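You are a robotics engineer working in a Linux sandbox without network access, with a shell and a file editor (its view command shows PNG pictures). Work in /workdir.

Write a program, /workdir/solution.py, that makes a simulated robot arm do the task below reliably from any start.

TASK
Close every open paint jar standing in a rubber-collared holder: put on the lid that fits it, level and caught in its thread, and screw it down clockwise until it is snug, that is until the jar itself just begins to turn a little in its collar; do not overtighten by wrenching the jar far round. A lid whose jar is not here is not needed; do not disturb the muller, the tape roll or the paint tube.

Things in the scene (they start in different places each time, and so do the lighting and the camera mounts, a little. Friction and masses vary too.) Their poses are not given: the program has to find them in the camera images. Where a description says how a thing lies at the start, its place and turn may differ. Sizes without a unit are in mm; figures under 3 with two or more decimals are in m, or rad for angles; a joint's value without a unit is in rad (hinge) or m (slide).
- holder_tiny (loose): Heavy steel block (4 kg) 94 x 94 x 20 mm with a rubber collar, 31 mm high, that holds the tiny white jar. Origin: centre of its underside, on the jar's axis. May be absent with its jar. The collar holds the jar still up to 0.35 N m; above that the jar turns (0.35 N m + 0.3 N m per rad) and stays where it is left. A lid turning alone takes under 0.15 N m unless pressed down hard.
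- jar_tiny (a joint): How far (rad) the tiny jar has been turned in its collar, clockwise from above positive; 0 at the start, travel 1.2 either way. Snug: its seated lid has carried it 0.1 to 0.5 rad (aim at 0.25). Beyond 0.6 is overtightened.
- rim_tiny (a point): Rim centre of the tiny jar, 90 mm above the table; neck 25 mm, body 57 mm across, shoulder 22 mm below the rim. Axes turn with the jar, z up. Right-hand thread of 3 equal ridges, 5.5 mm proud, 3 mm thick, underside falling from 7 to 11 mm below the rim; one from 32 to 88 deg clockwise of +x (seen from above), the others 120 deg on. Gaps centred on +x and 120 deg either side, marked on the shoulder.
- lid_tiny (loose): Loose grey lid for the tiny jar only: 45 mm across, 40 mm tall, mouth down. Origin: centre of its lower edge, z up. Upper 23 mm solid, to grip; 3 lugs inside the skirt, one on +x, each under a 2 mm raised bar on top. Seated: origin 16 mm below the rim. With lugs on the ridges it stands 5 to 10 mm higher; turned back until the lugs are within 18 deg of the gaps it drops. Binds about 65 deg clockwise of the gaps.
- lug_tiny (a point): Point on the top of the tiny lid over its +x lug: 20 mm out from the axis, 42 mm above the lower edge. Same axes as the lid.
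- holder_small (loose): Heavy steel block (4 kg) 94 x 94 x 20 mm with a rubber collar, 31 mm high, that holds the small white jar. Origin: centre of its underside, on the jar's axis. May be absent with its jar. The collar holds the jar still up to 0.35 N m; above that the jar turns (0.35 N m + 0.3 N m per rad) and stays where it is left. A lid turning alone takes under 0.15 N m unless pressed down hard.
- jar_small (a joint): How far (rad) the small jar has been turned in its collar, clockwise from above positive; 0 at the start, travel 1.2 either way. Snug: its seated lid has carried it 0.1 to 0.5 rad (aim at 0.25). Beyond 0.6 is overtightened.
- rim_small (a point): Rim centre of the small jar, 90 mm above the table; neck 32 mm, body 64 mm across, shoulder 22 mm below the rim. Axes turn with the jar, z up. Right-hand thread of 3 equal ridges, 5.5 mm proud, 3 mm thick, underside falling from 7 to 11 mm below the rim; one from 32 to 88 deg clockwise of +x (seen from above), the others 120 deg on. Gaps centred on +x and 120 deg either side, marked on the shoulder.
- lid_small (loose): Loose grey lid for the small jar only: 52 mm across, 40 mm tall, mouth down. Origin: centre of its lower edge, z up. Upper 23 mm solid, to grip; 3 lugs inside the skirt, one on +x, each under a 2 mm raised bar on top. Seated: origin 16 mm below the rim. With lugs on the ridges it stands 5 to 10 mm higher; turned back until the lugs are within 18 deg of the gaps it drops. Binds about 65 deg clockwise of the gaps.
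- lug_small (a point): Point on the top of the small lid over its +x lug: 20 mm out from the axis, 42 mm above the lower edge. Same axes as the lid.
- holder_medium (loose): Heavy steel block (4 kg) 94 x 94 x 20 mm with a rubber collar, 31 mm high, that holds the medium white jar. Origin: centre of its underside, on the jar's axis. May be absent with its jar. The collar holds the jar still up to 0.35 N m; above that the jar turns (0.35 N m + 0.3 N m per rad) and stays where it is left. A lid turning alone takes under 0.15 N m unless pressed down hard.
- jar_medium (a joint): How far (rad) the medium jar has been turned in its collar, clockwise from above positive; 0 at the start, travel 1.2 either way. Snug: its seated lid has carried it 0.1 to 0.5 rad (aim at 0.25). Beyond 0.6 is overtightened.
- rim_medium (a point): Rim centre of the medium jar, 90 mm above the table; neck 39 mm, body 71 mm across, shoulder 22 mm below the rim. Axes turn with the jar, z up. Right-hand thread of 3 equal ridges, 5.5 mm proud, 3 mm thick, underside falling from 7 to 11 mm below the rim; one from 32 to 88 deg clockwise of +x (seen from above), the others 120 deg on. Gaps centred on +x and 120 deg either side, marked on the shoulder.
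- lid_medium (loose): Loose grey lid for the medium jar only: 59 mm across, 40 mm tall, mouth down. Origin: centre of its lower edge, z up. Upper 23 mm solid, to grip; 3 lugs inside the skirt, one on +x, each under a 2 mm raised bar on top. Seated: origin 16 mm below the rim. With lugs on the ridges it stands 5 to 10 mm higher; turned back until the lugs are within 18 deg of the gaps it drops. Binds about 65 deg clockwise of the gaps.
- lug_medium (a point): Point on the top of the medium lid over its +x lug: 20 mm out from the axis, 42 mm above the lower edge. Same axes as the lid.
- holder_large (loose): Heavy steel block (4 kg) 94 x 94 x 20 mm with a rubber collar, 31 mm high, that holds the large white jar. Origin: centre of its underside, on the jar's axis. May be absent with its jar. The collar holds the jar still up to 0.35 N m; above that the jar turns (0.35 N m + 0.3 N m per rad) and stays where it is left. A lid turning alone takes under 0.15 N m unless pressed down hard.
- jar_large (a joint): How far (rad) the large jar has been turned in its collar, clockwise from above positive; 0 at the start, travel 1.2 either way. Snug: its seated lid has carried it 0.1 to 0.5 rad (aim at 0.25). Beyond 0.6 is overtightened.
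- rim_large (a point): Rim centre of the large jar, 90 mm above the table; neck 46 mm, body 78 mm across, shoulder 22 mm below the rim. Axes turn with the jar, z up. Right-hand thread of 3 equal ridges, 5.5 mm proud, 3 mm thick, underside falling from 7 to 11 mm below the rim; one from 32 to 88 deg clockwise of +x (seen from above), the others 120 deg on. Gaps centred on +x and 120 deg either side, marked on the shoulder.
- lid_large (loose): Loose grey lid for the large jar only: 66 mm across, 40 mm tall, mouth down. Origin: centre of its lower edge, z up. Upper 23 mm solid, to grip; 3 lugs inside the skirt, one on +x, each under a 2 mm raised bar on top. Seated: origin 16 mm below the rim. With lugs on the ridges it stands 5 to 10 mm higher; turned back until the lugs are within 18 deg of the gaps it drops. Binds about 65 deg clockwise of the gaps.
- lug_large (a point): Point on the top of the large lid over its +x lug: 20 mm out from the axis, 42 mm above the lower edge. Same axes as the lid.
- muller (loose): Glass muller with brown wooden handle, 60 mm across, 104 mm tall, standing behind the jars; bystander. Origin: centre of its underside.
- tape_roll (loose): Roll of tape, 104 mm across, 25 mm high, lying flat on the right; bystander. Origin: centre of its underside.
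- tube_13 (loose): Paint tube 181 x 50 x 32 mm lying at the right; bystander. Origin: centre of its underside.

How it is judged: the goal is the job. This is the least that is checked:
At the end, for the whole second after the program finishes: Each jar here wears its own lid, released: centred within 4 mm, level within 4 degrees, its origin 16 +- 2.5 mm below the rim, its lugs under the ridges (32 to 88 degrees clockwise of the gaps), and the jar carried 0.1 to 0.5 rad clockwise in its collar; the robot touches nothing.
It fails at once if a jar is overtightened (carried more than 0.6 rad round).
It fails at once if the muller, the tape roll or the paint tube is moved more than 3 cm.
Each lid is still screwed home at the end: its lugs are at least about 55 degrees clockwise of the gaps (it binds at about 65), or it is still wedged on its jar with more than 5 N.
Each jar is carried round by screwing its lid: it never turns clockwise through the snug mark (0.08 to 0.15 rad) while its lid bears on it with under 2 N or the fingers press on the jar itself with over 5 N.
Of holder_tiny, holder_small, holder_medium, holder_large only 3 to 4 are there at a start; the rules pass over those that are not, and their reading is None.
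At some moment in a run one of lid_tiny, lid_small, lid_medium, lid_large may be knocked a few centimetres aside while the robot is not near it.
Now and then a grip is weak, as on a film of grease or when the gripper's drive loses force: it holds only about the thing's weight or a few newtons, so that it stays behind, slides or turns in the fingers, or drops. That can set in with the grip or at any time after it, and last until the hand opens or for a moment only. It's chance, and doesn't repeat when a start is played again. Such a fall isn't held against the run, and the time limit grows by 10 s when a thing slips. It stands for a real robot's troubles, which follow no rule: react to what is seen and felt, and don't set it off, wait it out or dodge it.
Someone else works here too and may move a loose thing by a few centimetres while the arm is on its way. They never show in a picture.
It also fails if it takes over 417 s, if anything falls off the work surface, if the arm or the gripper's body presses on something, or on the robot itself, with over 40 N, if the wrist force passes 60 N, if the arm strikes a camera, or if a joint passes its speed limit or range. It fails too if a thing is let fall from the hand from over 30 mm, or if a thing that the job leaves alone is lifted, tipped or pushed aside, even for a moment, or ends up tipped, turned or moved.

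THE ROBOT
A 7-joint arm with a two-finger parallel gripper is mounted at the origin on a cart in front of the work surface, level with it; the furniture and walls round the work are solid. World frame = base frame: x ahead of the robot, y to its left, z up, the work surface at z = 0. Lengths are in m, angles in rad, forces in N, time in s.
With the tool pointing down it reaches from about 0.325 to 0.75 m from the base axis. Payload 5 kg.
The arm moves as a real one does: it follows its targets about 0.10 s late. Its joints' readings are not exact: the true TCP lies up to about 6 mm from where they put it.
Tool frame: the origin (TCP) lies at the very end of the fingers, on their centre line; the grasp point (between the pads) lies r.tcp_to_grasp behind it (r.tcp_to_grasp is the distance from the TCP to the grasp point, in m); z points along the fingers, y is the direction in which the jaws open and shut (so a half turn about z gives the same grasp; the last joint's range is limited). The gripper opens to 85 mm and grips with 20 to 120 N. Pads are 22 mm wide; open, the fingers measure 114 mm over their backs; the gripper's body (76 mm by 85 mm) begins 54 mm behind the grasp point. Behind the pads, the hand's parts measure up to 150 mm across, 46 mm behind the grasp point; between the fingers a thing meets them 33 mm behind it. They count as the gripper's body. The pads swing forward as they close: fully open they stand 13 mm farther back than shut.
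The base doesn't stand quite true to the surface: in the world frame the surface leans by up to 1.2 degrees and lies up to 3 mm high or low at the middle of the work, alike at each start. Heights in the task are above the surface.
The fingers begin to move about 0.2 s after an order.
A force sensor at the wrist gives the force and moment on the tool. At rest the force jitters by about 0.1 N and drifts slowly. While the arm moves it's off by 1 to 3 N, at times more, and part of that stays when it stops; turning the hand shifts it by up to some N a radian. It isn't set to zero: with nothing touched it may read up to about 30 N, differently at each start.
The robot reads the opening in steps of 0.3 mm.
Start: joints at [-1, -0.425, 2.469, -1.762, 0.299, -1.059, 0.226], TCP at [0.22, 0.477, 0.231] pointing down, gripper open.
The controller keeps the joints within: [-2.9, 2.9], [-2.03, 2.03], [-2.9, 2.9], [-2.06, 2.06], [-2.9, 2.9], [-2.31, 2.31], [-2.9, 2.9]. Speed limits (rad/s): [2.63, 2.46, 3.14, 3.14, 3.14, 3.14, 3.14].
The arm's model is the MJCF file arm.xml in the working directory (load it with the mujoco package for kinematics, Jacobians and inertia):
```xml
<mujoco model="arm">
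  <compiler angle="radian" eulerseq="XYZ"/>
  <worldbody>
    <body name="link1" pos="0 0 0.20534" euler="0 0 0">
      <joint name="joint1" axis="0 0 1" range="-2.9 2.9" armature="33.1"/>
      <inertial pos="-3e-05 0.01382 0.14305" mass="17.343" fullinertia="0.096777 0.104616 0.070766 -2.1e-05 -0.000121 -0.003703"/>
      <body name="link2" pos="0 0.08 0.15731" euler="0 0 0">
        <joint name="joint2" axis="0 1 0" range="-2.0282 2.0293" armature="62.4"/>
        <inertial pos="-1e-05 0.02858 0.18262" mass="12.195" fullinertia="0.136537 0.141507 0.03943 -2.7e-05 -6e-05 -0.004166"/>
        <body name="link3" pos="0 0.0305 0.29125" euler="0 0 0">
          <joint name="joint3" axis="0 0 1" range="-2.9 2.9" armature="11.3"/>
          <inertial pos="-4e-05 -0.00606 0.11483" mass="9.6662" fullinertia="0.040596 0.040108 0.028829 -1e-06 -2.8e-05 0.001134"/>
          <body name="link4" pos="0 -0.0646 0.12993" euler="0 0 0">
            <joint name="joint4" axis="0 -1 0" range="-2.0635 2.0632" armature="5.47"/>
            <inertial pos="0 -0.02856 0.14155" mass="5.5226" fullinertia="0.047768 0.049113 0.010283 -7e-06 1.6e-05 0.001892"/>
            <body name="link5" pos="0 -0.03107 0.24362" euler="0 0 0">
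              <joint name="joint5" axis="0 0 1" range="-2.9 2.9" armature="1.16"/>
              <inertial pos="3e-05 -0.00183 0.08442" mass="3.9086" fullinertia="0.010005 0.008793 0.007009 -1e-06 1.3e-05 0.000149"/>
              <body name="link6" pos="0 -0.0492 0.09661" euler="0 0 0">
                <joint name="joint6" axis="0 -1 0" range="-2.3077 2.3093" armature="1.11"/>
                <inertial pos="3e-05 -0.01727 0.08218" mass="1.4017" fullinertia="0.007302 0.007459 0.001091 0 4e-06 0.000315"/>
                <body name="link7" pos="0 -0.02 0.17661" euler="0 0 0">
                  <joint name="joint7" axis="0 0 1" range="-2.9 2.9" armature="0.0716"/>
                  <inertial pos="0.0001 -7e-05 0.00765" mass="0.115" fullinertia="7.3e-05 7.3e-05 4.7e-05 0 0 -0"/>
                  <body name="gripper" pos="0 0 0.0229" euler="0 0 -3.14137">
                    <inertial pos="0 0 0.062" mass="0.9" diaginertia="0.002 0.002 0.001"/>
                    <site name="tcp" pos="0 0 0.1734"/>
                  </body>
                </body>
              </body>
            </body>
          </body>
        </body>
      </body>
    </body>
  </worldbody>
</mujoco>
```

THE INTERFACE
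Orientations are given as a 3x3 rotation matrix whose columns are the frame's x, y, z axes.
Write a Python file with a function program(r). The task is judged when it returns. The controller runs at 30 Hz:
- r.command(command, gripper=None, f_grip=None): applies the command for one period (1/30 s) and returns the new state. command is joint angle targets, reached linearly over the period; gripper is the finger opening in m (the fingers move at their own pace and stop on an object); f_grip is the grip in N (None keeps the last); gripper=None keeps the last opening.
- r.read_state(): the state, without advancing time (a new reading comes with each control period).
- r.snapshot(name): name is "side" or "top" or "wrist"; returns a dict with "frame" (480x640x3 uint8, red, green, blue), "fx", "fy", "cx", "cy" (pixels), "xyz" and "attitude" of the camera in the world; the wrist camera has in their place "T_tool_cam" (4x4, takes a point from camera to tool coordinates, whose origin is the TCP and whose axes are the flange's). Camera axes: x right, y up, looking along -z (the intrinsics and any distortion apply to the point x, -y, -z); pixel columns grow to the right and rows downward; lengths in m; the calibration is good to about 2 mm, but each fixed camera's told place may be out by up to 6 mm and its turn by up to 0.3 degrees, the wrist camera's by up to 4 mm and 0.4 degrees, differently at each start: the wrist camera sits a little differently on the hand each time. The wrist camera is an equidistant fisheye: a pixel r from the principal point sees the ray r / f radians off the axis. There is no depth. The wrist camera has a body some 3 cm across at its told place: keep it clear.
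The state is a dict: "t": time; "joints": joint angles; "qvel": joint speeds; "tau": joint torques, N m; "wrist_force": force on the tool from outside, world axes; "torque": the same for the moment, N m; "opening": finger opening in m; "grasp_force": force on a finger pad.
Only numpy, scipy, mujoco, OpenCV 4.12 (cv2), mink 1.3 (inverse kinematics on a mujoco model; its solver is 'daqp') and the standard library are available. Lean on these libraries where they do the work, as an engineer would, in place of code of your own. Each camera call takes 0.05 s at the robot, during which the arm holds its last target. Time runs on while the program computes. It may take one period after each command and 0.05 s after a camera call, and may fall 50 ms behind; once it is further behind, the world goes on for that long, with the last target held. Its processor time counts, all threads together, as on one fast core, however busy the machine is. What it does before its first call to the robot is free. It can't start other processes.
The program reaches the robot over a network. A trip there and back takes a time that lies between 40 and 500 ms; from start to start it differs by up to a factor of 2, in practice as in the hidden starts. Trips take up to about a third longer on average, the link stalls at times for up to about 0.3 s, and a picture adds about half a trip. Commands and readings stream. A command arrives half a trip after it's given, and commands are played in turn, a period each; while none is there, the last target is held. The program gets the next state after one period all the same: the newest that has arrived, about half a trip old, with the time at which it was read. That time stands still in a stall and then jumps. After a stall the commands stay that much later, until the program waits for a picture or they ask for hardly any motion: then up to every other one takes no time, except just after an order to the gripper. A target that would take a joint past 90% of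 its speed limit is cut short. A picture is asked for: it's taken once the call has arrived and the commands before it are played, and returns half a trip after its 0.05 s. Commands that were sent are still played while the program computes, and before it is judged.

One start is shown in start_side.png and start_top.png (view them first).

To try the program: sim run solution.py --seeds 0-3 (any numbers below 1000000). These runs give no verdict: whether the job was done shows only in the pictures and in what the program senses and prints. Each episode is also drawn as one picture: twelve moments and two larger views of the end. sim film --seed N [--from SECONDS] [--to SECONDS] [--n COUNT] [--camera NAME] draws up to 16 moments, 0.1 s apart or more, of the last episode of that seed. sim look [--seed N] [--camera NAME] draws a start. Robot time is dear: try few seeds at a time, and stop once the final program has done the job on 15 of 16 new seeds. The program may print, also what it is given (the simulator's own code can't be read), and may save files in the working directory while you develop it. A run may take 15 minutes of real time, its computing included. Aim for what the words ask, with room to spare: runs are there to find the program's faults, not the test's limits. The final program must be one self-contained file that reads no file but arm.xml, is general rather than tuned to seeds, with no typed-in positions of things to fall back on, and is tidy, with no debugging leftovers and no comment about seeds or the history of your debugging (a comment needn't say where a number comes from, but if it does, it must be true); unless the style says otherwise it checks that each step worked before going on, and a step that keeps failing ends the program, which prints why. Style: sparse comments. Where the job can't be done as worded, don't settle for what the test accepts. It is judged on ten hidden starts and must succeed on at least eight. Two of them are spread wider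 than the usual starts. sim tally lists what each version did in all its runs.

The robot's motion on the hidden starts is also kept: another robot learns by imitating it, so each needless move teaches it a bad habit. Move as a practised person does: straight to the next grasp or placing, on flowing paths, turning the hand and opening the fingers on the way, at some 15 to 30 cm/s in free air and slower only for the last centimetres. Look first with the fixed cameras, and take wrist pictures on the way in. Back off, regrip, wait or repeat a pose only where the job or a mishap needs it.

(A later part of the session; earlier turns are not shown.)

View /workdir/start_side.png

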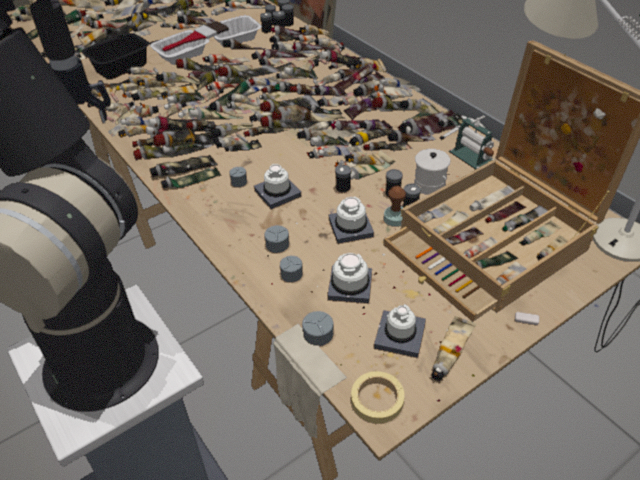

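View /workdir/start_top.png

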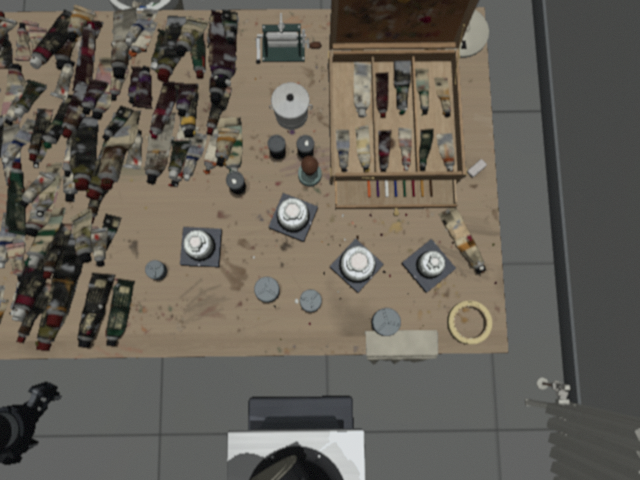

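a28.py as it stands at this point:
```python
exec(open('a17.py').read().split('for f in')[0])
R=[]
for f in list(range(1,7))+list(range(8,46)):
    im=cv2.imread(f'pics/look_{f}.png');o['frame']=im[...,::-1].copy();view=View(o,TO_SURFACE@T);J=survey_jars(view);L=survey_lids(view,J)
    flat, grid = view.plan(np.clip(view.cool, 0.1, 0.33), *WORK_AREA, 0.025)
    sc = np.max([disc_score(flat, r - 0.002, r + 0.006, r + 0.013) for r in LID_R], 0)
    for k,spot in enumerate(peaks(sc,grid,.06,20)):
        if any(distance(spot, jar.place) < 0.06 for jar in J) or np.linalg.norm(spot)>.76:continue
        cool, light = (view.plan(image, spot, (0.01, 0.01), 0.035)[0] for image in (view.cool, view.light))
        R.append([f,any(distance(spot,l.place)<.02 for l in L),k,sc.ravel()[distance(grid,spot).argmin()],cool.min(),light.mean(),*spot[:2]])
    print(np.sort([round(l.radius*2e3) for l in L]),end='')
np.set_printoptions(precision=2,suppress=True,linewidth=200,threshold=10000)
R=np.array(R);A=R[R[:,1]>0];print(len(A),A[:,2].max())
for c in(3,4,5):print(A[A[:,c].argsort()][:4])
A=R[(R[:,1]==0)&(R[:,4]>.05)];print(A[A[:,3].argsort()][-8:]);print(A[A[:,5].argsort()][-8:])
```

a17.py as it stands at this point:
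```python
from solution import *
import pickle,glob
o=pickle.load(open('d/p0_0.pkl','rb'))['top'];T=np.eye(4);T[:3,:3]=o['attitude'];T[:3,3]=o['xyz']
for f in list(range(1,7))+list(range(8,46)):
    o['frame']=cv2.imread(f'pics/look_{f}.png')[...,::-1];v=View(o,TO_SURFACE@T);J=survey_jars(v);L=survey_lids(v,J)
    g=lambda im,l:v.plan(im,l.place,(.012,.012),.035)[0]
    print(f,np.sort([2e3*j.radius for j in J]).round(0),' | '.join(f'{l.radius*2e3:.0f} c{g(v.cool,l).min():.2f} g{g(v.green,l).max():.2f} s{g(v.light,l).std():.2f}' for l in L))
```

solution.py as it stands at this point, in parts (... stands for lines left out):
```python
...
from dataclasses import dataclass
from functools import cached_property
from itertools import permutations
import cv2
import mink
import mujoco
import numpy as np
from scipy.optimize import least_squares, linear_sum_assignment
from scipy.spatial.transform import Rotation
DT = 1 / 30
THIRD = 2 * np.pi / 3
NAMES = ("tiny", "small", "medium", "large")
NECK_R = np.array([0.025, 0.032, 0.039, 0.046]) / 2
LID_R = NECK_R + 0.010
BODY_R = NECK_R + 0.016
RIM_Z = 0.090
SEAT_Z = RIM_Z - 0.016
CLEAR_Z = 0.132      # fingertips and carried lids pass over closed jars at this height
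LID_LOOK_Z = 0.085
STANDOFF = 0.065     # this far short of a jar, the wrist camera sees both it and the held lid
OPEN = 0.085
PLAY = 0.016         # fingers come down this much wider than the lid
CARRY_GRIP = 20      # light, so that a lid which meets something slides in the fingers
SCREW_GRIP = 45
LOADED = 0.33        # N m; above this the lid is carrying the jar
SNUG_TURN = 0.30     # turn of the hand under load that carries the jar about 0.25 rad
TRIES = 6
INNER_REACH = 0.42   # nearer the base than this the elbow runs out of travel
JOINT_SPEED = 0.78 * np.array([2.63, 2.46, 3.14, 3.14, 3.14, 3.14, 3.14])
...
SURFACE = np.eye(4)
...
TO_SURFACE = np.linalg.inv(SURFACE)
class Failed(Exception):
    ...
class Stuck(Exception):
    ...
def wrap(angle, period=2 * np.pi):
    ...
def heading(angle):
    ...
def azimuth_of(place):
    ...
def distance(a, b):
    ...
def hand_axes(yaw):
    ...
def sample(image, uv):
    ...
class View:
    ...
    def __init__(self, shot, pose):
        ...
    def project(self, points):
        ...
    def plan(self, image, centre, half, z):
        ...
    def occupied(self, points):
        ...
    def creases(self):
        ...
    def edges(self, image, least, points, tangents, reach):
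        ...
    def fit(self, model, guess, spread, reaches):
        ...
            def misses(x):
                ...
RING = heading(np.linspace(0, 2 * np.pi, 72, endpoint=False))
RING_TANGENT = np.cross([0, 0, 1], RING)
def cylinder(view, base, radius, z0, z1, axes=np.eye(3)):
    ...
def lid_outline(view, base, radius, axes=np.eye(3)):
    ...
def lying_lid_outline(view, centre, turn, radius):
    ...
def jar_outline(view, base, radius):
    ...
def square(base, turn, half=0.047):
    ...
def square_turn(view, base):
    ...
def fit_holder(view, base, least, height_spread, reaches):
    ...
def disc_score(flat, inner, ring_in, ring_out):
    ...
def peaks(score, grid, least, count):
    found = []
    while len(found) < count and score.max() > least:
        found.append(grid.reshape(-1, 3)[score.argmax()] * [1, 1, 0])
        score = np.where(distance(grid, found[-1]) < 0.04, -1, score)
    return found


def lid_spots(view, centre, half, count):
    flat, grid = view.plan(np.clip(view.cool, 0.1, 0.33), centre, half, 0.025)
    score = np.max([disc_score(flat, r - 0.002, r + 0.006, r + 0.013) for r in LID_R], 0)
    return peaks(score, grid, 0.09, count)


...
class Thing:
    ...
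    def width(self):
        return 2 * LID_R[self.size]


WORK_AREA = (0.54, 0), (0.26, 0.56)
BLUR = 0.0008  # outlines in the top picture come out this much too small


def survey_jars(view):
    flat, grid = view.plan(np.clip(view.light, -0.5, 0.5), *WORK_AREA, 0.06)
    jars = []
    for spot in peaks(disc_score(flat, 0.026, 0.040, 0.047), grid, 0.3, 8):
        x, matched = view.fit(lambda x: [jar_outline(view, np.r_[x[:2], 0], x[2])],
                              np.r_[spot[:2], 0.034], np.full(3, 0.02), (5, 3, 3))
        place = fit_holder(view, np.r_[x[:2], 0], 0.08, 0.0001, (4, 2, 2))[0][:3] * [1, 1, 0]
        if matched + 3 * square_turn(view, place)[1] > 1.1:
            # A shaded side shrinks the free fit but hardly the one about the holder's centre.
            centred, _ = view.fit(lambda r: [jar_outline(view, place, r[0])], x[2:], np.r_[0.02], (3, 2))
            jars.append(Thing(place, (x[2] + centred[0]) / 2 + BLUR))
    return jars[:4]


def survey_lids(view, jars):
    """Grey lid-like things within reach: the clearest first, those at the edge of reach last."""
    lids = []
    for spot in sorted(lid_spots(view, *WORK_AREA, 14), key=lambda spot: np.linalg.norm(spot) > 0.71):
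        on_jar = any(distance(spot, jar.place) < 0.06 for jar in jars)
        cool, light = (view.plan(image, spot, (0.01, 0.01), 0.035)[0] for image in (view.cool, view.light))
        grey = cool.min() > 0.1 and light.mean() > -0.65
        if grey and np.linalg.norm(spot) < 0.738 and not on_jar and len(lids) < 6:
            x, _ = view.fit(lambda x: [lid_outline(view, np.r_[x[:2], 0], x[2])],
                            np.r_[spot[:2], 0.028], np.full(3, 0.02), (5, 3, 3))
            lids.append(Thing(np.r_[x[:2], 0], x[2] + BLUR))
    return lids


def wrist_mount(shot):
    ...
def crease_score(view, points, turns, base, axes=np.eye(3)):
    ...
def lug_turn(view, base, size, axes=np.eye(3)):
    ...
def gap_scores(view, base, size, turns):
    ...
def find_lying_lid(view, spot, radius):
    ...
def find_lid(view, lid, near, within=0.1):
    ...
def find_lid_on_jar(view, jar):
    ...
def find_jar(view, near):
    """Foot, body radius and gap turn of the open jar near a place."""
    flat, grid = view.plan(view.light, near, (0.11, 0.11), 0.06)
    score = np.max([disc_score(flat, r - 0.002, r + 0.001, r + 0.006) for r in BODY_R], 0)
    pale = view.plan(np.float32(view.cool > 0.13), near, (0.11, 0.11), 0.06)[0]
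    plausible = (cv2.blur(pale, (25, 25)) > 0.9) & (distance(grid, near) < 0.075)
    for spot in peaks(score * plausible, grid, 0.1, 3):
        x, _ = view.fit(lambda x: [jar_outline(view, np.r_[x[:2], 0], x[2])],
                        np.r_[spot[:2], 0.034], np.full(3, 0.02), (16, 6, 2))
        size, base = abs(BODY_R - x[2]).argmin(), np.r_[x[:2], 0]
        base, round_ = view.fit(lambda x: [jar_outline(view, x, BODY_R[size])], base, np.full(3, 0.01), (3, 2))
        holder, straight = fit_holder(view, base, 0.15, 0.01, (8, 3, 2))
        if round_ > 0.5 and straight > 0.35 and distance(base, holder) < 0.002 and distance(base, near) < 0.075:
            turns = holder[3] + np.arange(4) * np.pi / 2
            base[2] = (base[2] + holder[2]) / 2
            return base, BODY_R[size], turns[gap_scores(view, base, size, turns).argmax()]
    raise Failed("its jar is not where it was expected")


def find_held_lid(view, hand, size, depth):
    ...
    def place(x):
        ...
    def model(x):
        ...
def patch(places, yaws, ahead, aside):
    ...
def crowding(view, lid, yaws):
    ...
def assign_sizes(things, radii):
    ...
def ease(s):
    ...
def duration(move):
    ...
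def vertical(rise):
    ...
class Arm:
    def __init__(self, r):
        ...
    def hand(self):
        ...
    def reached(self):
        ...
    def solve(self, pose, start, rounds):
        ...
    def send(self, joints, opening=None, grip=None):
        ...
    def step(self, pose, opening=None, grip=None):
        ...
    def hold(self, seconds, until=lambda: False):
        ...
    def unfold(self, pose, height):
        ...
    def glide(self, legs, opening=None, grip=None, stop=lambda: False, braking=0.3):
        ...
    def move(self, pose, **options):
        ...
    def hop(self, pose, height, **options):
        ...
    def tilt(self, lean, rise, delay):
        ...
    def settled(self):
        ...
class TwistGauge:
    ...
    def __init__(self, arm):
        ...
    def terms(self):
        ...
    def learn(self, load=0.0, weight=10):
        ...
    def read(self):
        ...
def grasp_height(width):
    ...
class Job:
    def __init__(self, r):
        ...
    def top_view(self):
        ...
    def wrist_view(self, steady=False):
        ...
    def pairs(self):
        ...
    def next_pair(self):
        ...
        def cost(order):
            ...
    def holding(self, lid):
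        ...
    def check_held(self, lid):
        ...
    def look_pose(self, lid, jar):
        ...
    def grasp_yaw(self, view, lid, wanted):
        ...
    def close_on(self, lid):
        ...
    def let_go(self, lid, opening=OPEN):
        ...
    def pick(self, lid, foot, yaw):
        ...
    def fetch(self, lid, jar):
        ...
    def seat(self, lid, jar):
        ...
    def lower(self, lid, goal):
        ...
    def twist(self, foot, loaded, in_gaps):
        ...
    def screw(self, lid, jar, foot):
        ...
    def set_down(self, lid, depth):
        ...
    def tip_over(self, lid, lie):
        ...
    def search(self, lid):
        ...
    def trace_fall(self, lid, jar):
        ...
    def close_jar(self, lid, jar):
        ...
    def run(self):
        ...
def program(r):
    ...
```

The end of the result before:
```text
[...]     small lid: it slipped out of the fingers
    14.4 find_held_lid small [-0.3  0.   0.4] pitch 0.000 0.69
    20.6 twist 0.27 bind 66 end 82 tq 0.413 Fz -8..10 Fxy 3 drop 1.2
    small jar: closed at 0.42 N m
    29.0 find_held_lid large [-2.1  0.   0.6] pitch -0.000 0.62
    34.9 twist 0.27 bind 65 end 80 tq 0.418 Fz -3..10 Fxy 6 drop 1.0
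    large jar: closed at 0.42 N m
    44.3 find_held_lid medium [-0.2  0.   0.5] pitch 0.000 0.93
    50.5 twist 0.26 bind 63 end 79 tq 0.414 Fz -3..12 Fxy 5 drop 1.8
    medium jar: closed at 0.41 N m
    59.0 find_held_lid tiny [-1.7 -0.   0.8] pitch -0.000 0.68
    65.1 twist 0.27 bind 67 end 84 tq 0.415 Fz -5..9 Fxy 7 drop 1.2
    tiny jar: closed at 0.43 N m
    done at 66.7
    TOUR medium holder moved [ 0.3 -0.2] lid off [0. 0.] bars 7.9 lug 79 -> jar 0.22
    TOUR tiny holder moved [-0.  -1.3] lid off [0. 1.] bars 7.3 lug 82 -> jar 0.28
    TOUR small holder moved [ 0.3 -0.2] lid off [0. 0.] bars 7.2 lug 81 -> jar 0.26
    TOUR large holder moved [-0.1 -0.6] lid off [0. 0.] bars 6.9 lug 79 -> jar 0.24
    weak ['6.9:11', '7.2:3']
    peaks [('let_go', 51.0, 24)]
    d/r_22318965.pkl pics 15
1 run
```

```bash
cd /workdir && awk 'length>120{print NR": "length}' solution.py; sim run solution.py --seeds 200-205 2>&1
```

```text
seed 200: ran (59.78 s, 0.33 s of it while the program computed)
  peaks (forces smoothed over 0.04 s; joint_speed as a share of its limit): {'wrist_N': 23.14, 'joint_speed': 0.63}
  printed:
    medium jar: closed at 0.42 N m
    large jar: closed at 0.42 N m
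    small jar: closed at 0.41 N m
    tiny jar: closed at 0.41 N m
seed 201: ran (61.76 s, 0.42 s of it while the program computed)
  peaks (forces smoothed over 0.04 s; joint_speed as a share of its limit): {'wrist_N': 11.24, 'joint_speed': 0.63}; upsets: ['lid_medium knocked at 22.7 s']
  printed:
    medium jar: closed at 0.40 N m
    small jar: closed at 0.42 N m
    large jar: closed at 0.42 N m
    tiny jar: closed at 0.41 N m
seed 202: ran (51.07 s, 0.35 s of it while the program computed)
  peaks (forces smoothed over 0.04 s; joint_speed as a share of its limit): {'wrist_N': 13.42, 'joint_speed': 0.65}; upsets: ['lid_tiny knocked at 36.1 s']
  printed:
    large jar: closed at 0.41 N m
    tiny jar: closed at 0.41 N m
    small jar: closed at 0.42 N m
seed 203: ran (32.95 s, 0.3 s of it while the program computed)
  peaks (forces smoothed over 0.04 s; joint_speed as a share of its limit): {'wrist_N': 10.59, 'joint_speed': 0.63}; upsets: ['lid_tiny was moved 23 mm at 10.4 s', 'lid_large knocked at 21.3 s']
  printed:
    small jar: closed at 0.43 N m
    tiny jar: closed at 0.43 N m
    stopped: no lid was found for the medium jar
seed 204: ran (60.41 s, 0.31 s of it while the program computed)
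  peaks (forces smoothed over 0.04 s; joint_speed as a share of its limit): {'wrist_N': 20.28, 'joint_speed': 0.63}; upsets: ['lid_tiny knocked at 25.5 s']
  printed:
    large jar: closed at 0.42 N m
    medium jar: closed at 0.42 N m
    small jar: closed at 0.44 N m
    tiny jar: closed at 0.41 N m
seed 205: ran (66.08 s, 0.43 s of it while the program computed)
  peaks (forces smoothed over 0.04 s; joint_speed as a share of its limit): {'wrist_N': 11.62, 'joint_speed': 0.71}; upsets: ['lid_tiny was moved 21 mm at 3.4 s', 'lid_tiny knocked at 14.4 s']
  printed:
    large jar: closed at 0.41 N m
    medium jar: closed at 0.41 N m
    small jar: closed at 0.42 N m
    tiny jar: closed at 0.43 N m
seed 200 drawn, picture: /workdir/pics/film_67_200.png
seed 201 drawn, picture: /workdir/pics/film_67_201.png
seed 202 drawn, picture: /workdir/pics/film_67_202.png
seed 203 drawn, picture: /workdir/pics/film_67_203.png
seed 204 drawn, picture: /workdir/pics/film_67_204.png
seed 205 drawn, picture: /workdir/pics/film_67_205.png
6 run
```

View /workdir/pics/film_67_203.png

```bash
cd /workdir && sim look --seed 203 --camera top
```

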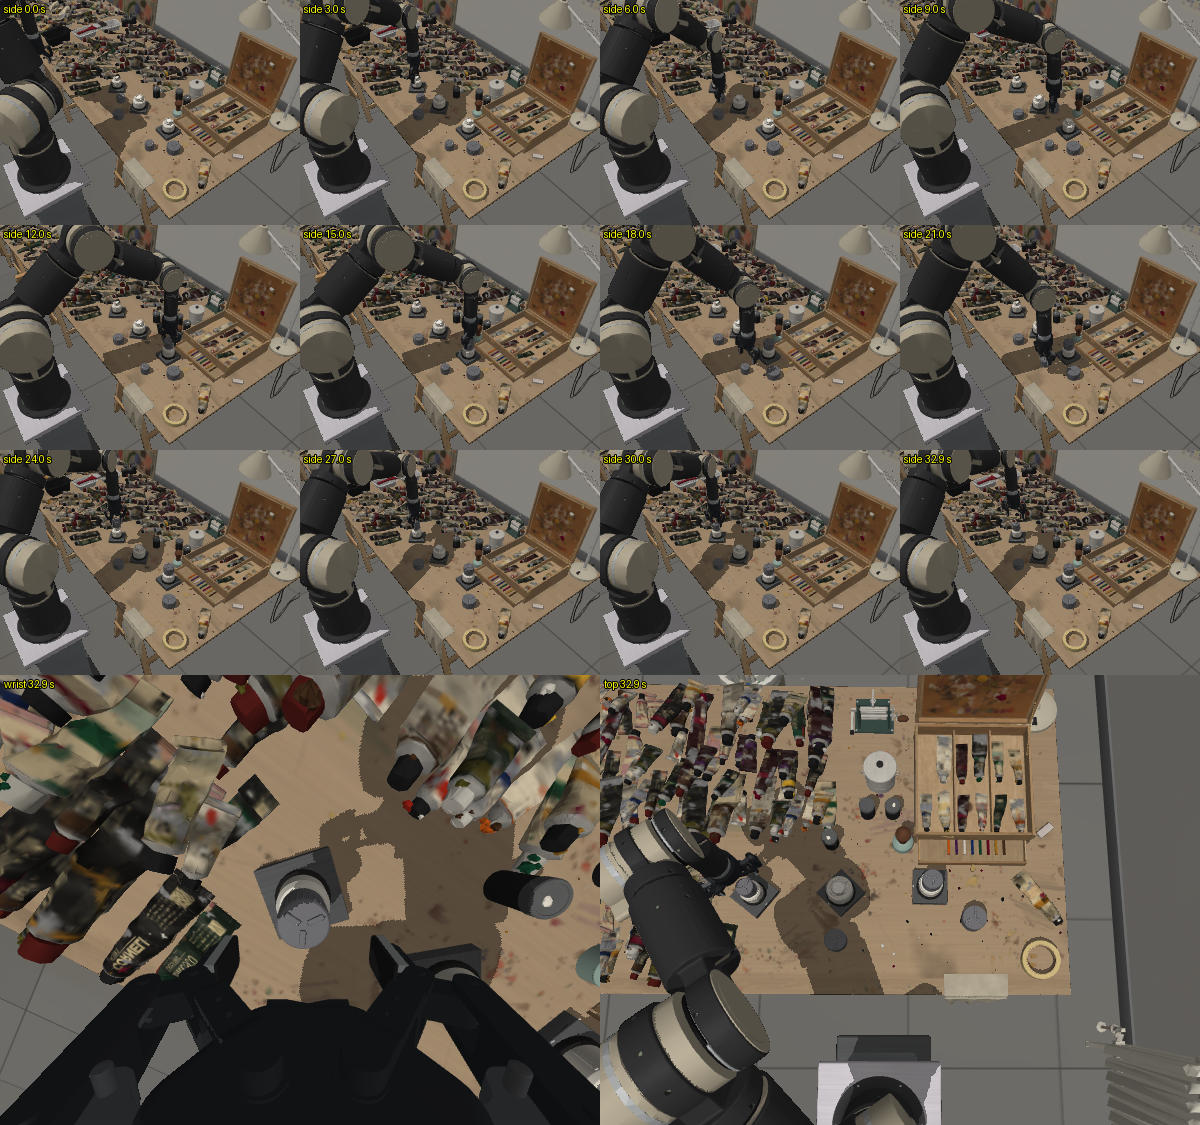

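```text
picture: /workdir/pics/look_46.png
```

```bash
cd /workdir && cat > a29.py <<'E'
exec(open('a28.py').read().replace('list(range(1,7))+list(range(8,46))','[46]').split("R=np.array(R)")[0]);print();print(np.array(R))
cv2.imwrite('m.png',cv2.resize(im[170:360,110:490],None,fx=3,fy=3))
exec(open('a28.py').read().split("R=np.array(R)")[0]);R=np.array(R);A=R[(R[:,1]==0)&(R[:,4]>.08)&(R[:,3]>.08)&(np.hypot(R[:,6],R[:,7])<.738)];print();print(A)
E
python a29.py
```

View /workdir/m.png

```text
[45 51 65]
[[46.    1.    0.    0.23  0.33 -0.22  0.57 -0.22]
 [46.    0.    1.    0.23  0.32 -0.75  0.48  0.14]
 [46.    1.    2.    0.23  0.32 -0.58  0.56  0.25]
 [46.    1.    3.    0.22  0.32 -0.23  0.49 -0.14]
 [46.    0.    5.    0.16 -0.33 -0.19  0.74 -0.03]
 [46.    0.    7.    0.12  0.09 -1.13  0.39  0.45]]
[45 52 59 65][44 52 59 66][44 52 59 66][46 51 59 66][43 51 57 66][45 50 58 65][46 52 58 65][45 51 59 67][44 50 60 66][44 50 58 65][45 51 60 66][44 50 56 64][45 53 58 66][46 51 59 68][45 50 57 65][44 52 57 65][46 51 57 66][43 51 58 66][45 48 57 64][45 52 59 64][44 52 58 65][44 51 58 65][45 53 58 65][44 50 59 67][44 52 58 65][44 52 58 65][42 50 58 66][46 53 60 65][44 50 58 65][44 52 59 65][43 52 59 66][42 50 58 65][44 52 59 65][43 53 58 64][44 52 58 66][43 53 59 65][43 51 59 65][44 51 59 68][44 50 59 66][46 53 59 65][44 51 59 66][43 51 58 66][45 51 59 66][45 52 59 65]
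[[ 1.    0.    8.    0.13  0.11 -0.76  0.39  0.45]
 [ 2.    0.   10.    0.12  0.13 -0.85  0.39  0.42]
 [ 3.    0.    7.    0.13  0.16 -0.79  0.39  0.42]
 [ 5.    0.    6.    0.12  0.1  -0.84  0.38  0.43]
 [ 6.    0.    6.    0.12  0.09 -0.82  0.41  0.44]
 [ 8.    0.    6.    0.13  0.1  -0.84  0.39  0.46]
 [ 9.    0.    7.    0.12  0.11 -0.83  0.37  0.44]
 [11.    0.    8.    0.1   0.1  -0.68  0.38  0.45]
 [12.    0.    9.    0.12  0.12 -0.76  0.37  0.44]
 [14.    0.   16.    0.1   0.12 -0.71  0.4   0.42]
 [15.    0.    6.    0.13  0.11 -0.88  0.36  0.43]
 [19.    0.   10.    0.12  0.09 -0.82  0.39  0.41]
 [21.    0.    7.    0.13  0.14 -0.76  0.38  0.45]
 [23.    0.    7.    0.12  0.14 -0.86  0.38  0.43]
 [24.    0.    9.    0.12  0.12 -0.89  0.41  0.46]
 [26.    0.    7.    0.1   0.12 -0.69  0.41  0.45]
 [27.    0.   13.    0.11  0.08 -1.2   0.38  0.43]
 [28.    0.    6.    0.12  0.1  -0.81  0.41  0.45]
 [29.    0.    8.    0.13  0.13 -0.79  0.37  0.46]
 [30.    0.    5.    0.12  0.11 -0.79  0.37  0.43]
 [32.    0.    6.    0.13  0.11 -0.82  0.39  0.44]
 [33.    0.    9.    0.12  0.12 -0.86  0.38  0.45]
 [34.    0.   11.    0.12  0.12 -0.83  0.36  0.42]
 [37.    0.    6.    0.12  0.09 -0.78  0.37  0.42]
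 [38.    0.    9.    0.12  0.1  -0.86  0.39  0.43]
 [40.    0.    7.    0.12  0.1  -1.21  0.4   0.41]
 [41.    0.   10.    0.1   0.12 -0.75  0.39  0.42]
 [42.    0.    5.    0.12  0.09 -0.77  0.37  0.44]
 [43.    0.   16.    0.08  0.09 -0.76  0.38  0.45]
 [44.    0.    6.    0.12  0.09 -0.81  0.38  0.43]
 [45.    0.    8.    0.13  0.13 -0.79  0.38  0.42]]
```

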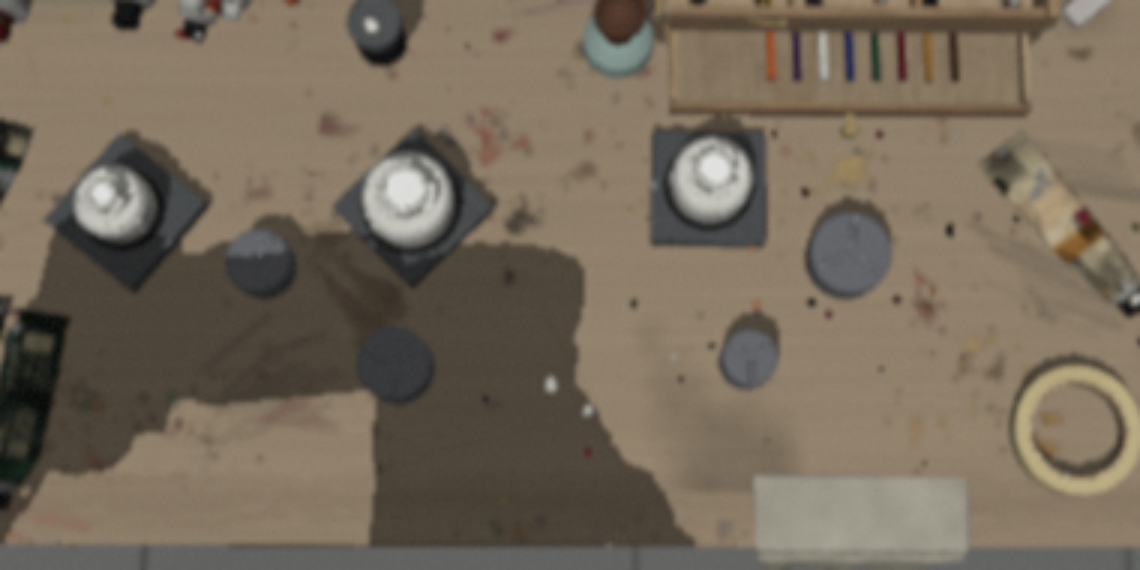

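```bash
cd /workdir && for s in $(seq 1000 1069); do sim look --seed $s --camera top; done | tail -2
cat > a30.py <<'E'
exec(open('a17.py').read().split('for f in')[0])
import glob
F=[f for f in range(1,200) if f!=7 and glob.glob(f'pics/look_{f}.png')]
ims=[(f,cv2.imread(f'pics/look_{f}.png')) for f in F]+[(999,cv2.GaussianBlur(cv2.resize(cv2.imread('pics/film_67_203.png')[675:,600:],(640,480)),(0,0),.8))]
R=[]
for f,im in ims:
    o['frame']=im[...,::-1].copy();view=View(o,TO_SURFACE@T)
    old=disc_score(view.plan(np.clip(view.light, -0.5, 0.5), *WORK_AREA, 0.06)[0],0.026, 0.040, 0.047)
    flat, grid = view.plan(view.light, *WORK_AREA, 0.06)
    pale=cv2.blur(view.plan(np.float32(view.cool>.13),*WORK_AREA,.06)[0],(31,31))
    sc=disc_score(flat, 0.026, 0.040, 0.047)
    for k,spot in enumerate(peaks(sc*(pale>.6), grid, 0.15, 14)):
        i=distance(grid,spot).argmin()
        x, m = view.fit(lambda x: [jar_outline(view,np.r_[x[:2],0],x[2])],np.r_[spot[:2], 0.034], np.full(3, 0.02), (5, 3, 3))
        p=fit_holder(view, np.r_[x[:2], 0], 0.08, 0.0001, (4, 2, 2))[0][:3] * [1, 1, 0]
        R.append([f,k,sc.ravel()[i],old.ravel()[i],pale.ravel()[i],m+3*square_turn(view,p)[1],*spot[:2]])
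np.set_printoptions(precision=2,suppress=True,linewidth=200,threshold=10000)
R=np.array(R);t=R[:,5]>1.1;A=R[t];print(len(ims),t.sum(),A[:,1].max(),np.unique(np.unique(A[:,0],return_counts=True)[1],return_counts=True))
for c in(2,3,4,5):print(A[A[:,c].argsort()][:5])
print(R[R[:,0]==999][:5])
A=R[~t];print(A[A[:,5].argsort()][-6:]);print(A[A[:,2].argsort()][-6:])
E
python a30.py
```

```text
picture: /workdir/pics/look_115.png
picture: /workdir/pics/look_116.png
116 405 10.0 (array([2, 3, 4, 5]), array([ 1, 58, 56,  1]))
[[108.     6.     0.17   0.15   0.6    1.2    0.44   0.16]
 [999.    10.     0.32   0.22   1.     1.55   0.65  -0.12]
 [ 57.     2.     0.42   0.42   0.99   1.72   0.57  -0.12]
 [ 78.     3.     0.52   0.52   0.93   1.27   0.58  -0.22]
 [ 67.     2.     0.54   0.47   0.95   1.81   0.66   0.08]]
[[108.     6.     0.17   0.15   0.6    1.2    0.44   0.16]
 [999.    10.     0.32   0.22   1.     1.55   0.65  -0.12]
 [999.     0.     0.84   0.35   0.99   1.77   0.63   0.11]
 [ 93.     2.     0.72   0.41   1.     1.67   0.59   0.23]
 [ 57.     2.     0.42   0.42   0.99   1.72   0.57  -0.12]]
[[108.     6.     0.17   0.15   0.6    1.2    0.44   0.16]
 [ 99.     3.     0.69   0.57   0.92   1.9    0.62   0.28]
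 [ 58.     3.     0.63   0.45   0.93   1.62   0.6    0.3 ]
 [ 78.     3.     0.52   0.52   0.93   1.27   0.58  -0.22]
 [  5.     2.     0.68   0.53   0.94   1.77   0.55   0.26]]
[[108.     6.     0.17   0.15   0.6    1.2    0.44   0.16]
 [ 78.     3.     0.52   0.52   0.93   1.27   0.58  -0.22]
 [ 66.     1.     0.67   0.57   1.     1.3    0.68   0.24]
 [ 88.     1.     0.68   0.61   0.96   1.44   0.62   0.33]
 [ 16.     3.     0.59   0.52   0.95   1.46   0.65   0.3 ]]
[[999.     0.     0.84   0.35   0.99   1.77   0.63   0.11]
 [999.     1.     0.62   0.3    1.     0.34   0.31   0.52]
 [999.     2.     0.57   0.07   0.81   0.53   0.65   0.46]
 [999.     3.     0.54   0.12   0.98   1.06   0.63   0.34]
 [999.     4.     0.5    0.14   1.     0.43   0.73   0.56]]
[[ 44.     7.     0.27  -0.03   0.62   0.71   0.45   0.56]
 [ 72.     4.     0.53   0.06   0.66   0.72   0.44   0.56]
 [ 49.     3.     0.51   0.06   0.63   0.73   0.43   0.56]
 [999.     8.     0.38   0.     1.     0.73   0.73   0.49]
 [  4.     5.     0.3    0.18   0.6    0.79   0.79   0.24]
 [999.     3.     0.54   0.12   0.98   1.06   0.63   0.34]]
[[17.    3.    0.62  0.05  0.72  0.16  0.33  0.56]
 [10.    3.    0.62  0.08  0.69  0.21  0.34  0.56]
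 [19.    4.    0.62  0.13  0.69  0.31  0.32  0.56]
 [58.    2.    0.63  0.06  0.69  0.31  0.32  0.56]
 [ 2.    4.    0.64  0.12  0.75  0.19  0.32  0.56]
 [60.    3.    0.65  0.09  0.74  0.27  0.33  0.56]]
```

```bash
cd /workdir && python - <<'E'
s=open('solution.py').read()
def rep(a,b):
    global s
    assert s.count(a)==1,a
    s=s.replace(a,b)
rep('''def survey_jars(view):
    flat, grid = view.plan(np.clip(view.light, -0.5, 0.5), *WORK_AREA, 0.06)
    jars = []
    for spot in peaks(disc_score(flat, 0.026, 0.040, 0.047), grid, 0.3, 8):
''','''def survey_jars(view):
    jars = []
    for spot in jar_spots(view, *WORK_AREA, [(0.026, 0.040, 0.047)], 8):
''')
rep('''    flat, grid = view.plan(view.light, near, (0.11, 0.11), 0.06)
    score = np.max([disc_score(flat, r - 0.002, r + 0.001, r + 0.006) for r in BODY_R], 0)
    pale = view.plan(np.float32(view.cool > 0.13), near, (0.11, 0.11), 0.06)[0]
    plausible = (cv2.blur(pale, (25, 25)) > 0.9) & (distance(grid, near) < 0.075)
    for spot in peaks(score * plausible, grid, 0.1, 3):
''','''    spots = jar_spots(view, near, (0.11, 0.11), [(r - 0.002, r + 0.001, r + 0.006) for r in BODY_R], 5)
    for spot in (spot for spot in spots if distance(spot, near) < 0.075):
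''')
rep(" and distance(base, near) < 0.075:",":")
rep('''def lid_spots(''','''def jar_spots(view, centre, half, discs, count):
    """Bright discs on a darker surround, none of it wood."""
    flat, grid = view.plan(view.light, centre, half, 0.06)
    not_wood = cv2.blur(view.plan(np.float32(view.cool > 0.13), centre, half, 0.06)[0], (25, 25)) > 0.9
    return peaks(np.max([disc_score(flat, *disc) for disc in discs], 0) * not_wood, grid, 0.1, count)


def lid_spots(''')
rep("grey = cool.min() > 0.1 and light.mean() > -0.65","grey = cool.min() + 0.1 * min(light.mean(), 0) > 0.12")
rep('''        if matched + 3 * square_turn(view, place)[1] > 1.1:
''','''        new = all(distance(place, jar.place) > 0.08 for jar in jars)
        if new and matched + 3 * square_turn(view, place)[1] > 1.05:
''')
open('solution.py','w').write(s)
E
cat > a31.py <<'E'
exec(open('a17.py').read().split('for f in')[0])
import glob,time
np.set_printoptions(precision=2,suppress=True,linewidth=200)
C=[];n=[];tt=0
for f in [f for f in range(1,200) if f!=7 and glob.glob(f'pics/look_{f}.png')]:
    im=cv2.imread(f'pics/look_{f}.png');o['frame']=im[...,::-1].copy();t0=time.process_time();v=View(o,TO_SURFACE@T);J=survey_jars(v);L=survey_lids(v,J);tt=max(tt,time.process_time()-t0)
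    assign_sizes(J,BODY_R);assign_sizes(L[:4],LID_R);n.append(len(J))
    ej=max(abs(j.radius-BODY_R[j.size]) for j in J)*2e3;el=max(abs(j.radius-LID_R[j.size]) for j in L[:4])*2e3
    if len(L)!=4 or len(J)<3 or ej>3.2 or el>3.4:print(f,np.sort([2e3*j.radius for j in J]).round(),np.array([2e3*j.radius for j in L]).round(),[l.place[:2] for l in L[3:]])
    if f>45 and (len(J)==3 or f in(57,78,66,93,108)):
        for t in J+L: cv2.circle(im,np.int32(v.project(t.place+[0,0,.05])).tolist(),4,(0,0,255) if t in J else (0,255,0),-1)
        im=im[160:360,110:490].copy();cv2.putText(im,str(f),(5,195),0,.6,(255,255,255));C.append(im)
print(np.bincount(n),tt)
while len(C)%5:C.append(C[0]*0)
cv2.imwrite('m.png',np.vstack([np.hstack(C[i:i+5]) for i in range(0,len(C),5)]))
import pickle
o=[]
for f in sorted(glob.glob('d/r_*.pkl')):
    log,pics=pickle.load(open(f,'rb'));J=survey_jars(View(*pics[0][:2]))
    for i,(shot,pose,t,tag) in enumerate(pics):
        if tag!='seat':continue
        P=min(log,key=lambda l:abs(l[3]['t']-t+.2))[1];e=np.r_[P[:2],0]+STANDOFF*heading(P[3]);j=min(J,key=lambda j:distance(j.place,e))
        b,R,g=find_jar(View(shot,pose),j.place);o.append((distance(b,j.place),abs(R-j.radius)))
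print(len(o),1e3*np.max(o,0))
E
python a31.py
```

View /workdir/m.png

```text
20 [62. 69. 76.] [64. 45. 57. 48.] [array([0.56, 0.35])]
39 [57. 63. 70. 74.] [51. 59. 68. 44.] [array([ 0.49, -0.26])]
57 [55. 61. 74.] [65. 57. 50. 43.] [array([ 0.51, -0.24])]
78 [56. 65. 70. 77.] [58. 51. 65. 41.] [array([ 0.42, -0.3 ])]
88 [57. 62. 70. 76.] [50. 62. 58. 44.] [array([0.52, 0.05])]
110 [59. 73. 80.] [59. 52. 66. 46. 45.] [array([0.4 , 0.25]), array([0.71, 0.19])]
[ 0  0  0 58 57] 0.8795381509999984
74 [14.12  1.36]
```

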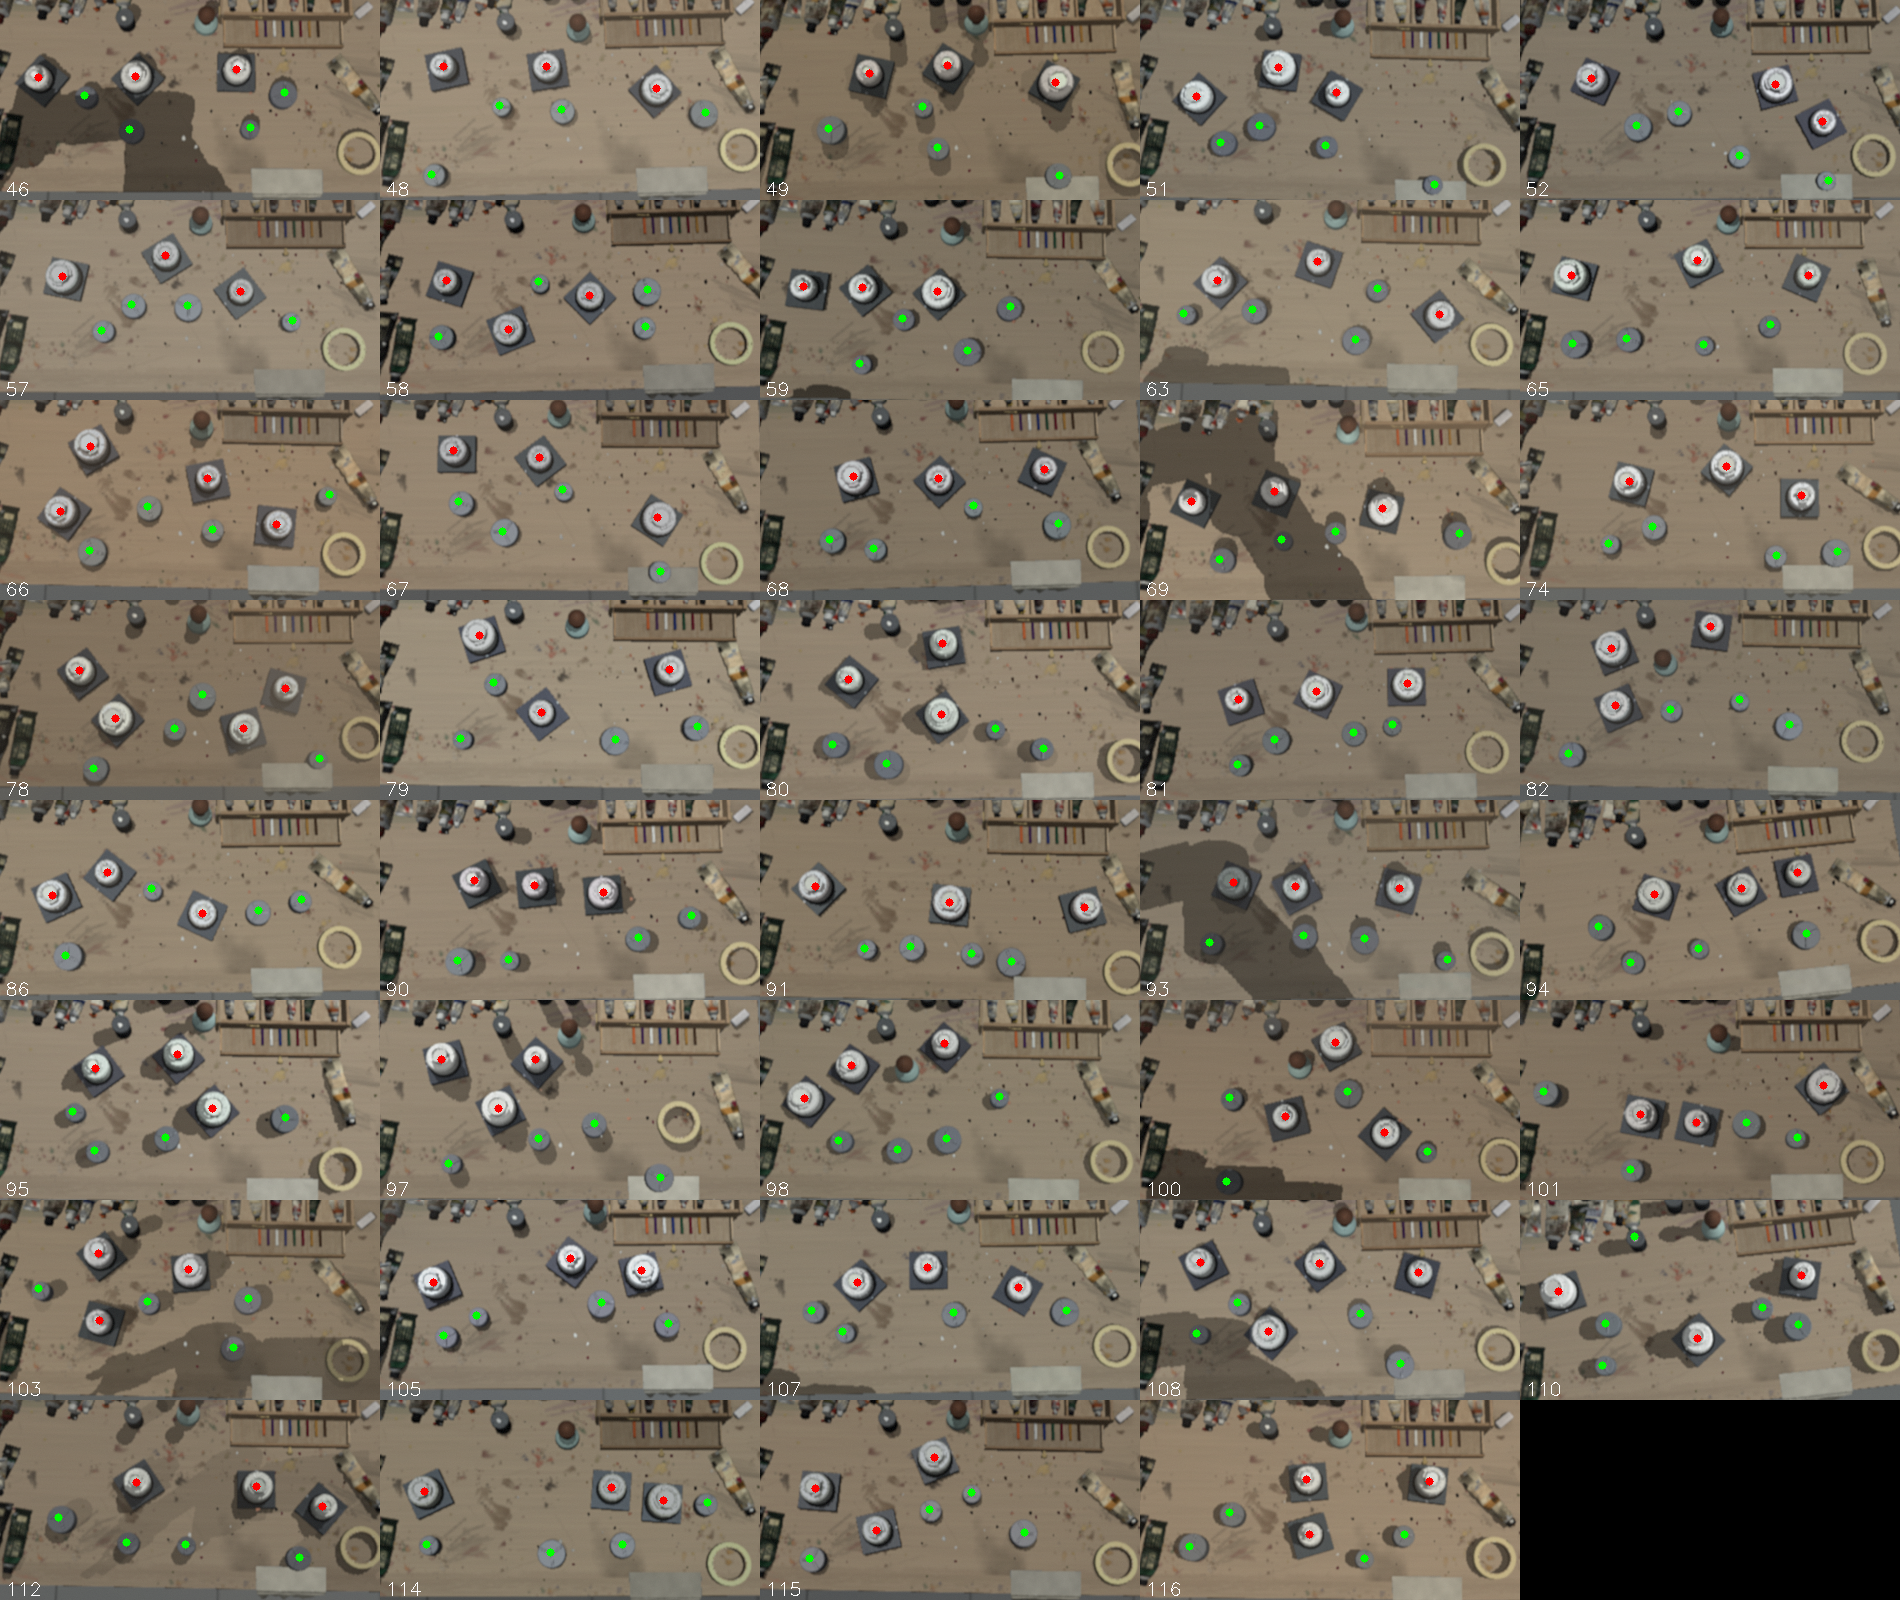

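```bash
cd /workdir && cat > a32.py <<'E'
exec(open('a17.py').read().split('for f in')[0])
import glob
np.set_printoptions(precision=3,suppress=True,linewidth=200)
print(pickle.load(open('d/r_22318965.pkl','rb'))[1][1][0]['T_tool_cam'])
R=[]
for f in [f for f in range(1,200) if f!=7 and glob.glob(f'pics/look_{f}.png')]:
    im=cv2.imread(f'pics/look_{f}.png');o['frame']=im[...,::-1].copy();v=View(o,TO_SURFACE@T);J=survey_jars(v);L=survey_lids(v,J)[:4]
    flat,grid=v.plan(np.clip(v.green-.45*v.cool,0,.15)*(v.cool>.2)*(v.light>-.7),*WORK_AREA,.015);sc=disc_score(flat,.028,.036,.046)
    P=peaks(sc,grid,0,2);s=[sc.ravel()[distance(grid,p).argmin()] for p in P]
    R.append([f,*s,*P[0][:2],min(distance(P[0],l.place) for l in L),min(distance(P[0],l.place) for l in J)])
R=np.array(R);print(R[(R[:,1]-R[:,2]).argsort()][:6]);print(R[R[:,5].argsort()][:8]);print(R[R[:,6].argsort()][:5]);print(R.min(0),R.max(0))
E
python a32.py
```

```text
[[-0.     0.961  0.275  0.069]
 [ 1.     0.001 -0.001 -0.002]
 [-0.001  0.275 -0.961 -0.143]
 [ 0.     0.     0.     1.   ]]
[[11.     0.005  0.005  0.746 -0.208  0.245  0.254]
 [17.     0.014  0.013  0.51   0.288  0.003  0.315]
 [60.     0.004  0.004  0.7   -0.02   0.265  0.003]
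 [80.     0.025  0.023  0.61   0.252  0.164  0.011]
 [30.     0.022  0.014  0.65  -0.016  0.143  0.016]
 [42.     0.026  0.01   0.74  -0.042  0.233  0.134]]
[[ 17.      0.014   0.013   0.51    0.288   0.003   0.315]
 [ 85.      0.039   0.014   0.594  -0.148   0.092   0.14 ]
 [ 73.      0.038   0.005   0.606  -0.112   0.105   0.158]
 [113.      0.039   0.005   0.606  -0.128   0.113   0.16 ]
 [ 82.      0.033   0.004   0.646   0.112   0.116   0.133]
 [100.      0.043   0.006   0.638   0.078   0.134   0.105]
 [ 33.      0.036   0.006   0.612  -0.046   0.14    0.113]
 [ 30.      0.022   0.014   0.65   -0.016   0.143   0.016]]
[[ 60.      0.004   0.004   0.7    -0.02    0.265   0.003]
 [ 80.      0.025   0.023   0.61    0.252   0.164   0.011]
 [ 30.      0.022   0.014   0.65   -0.016   0.143   0.016]
 [ 97.      0.047   0.006   0.716   0.006   0.227   0.103]
 [100.      0.043   0.006   0.638   0.078   0.134   0.105]]
[ 1.     0.004  0.002  0.51  -0.208  0.003  0.003] [116.      0.052   0.026   0.798   0.288   0.344   0.315]
```

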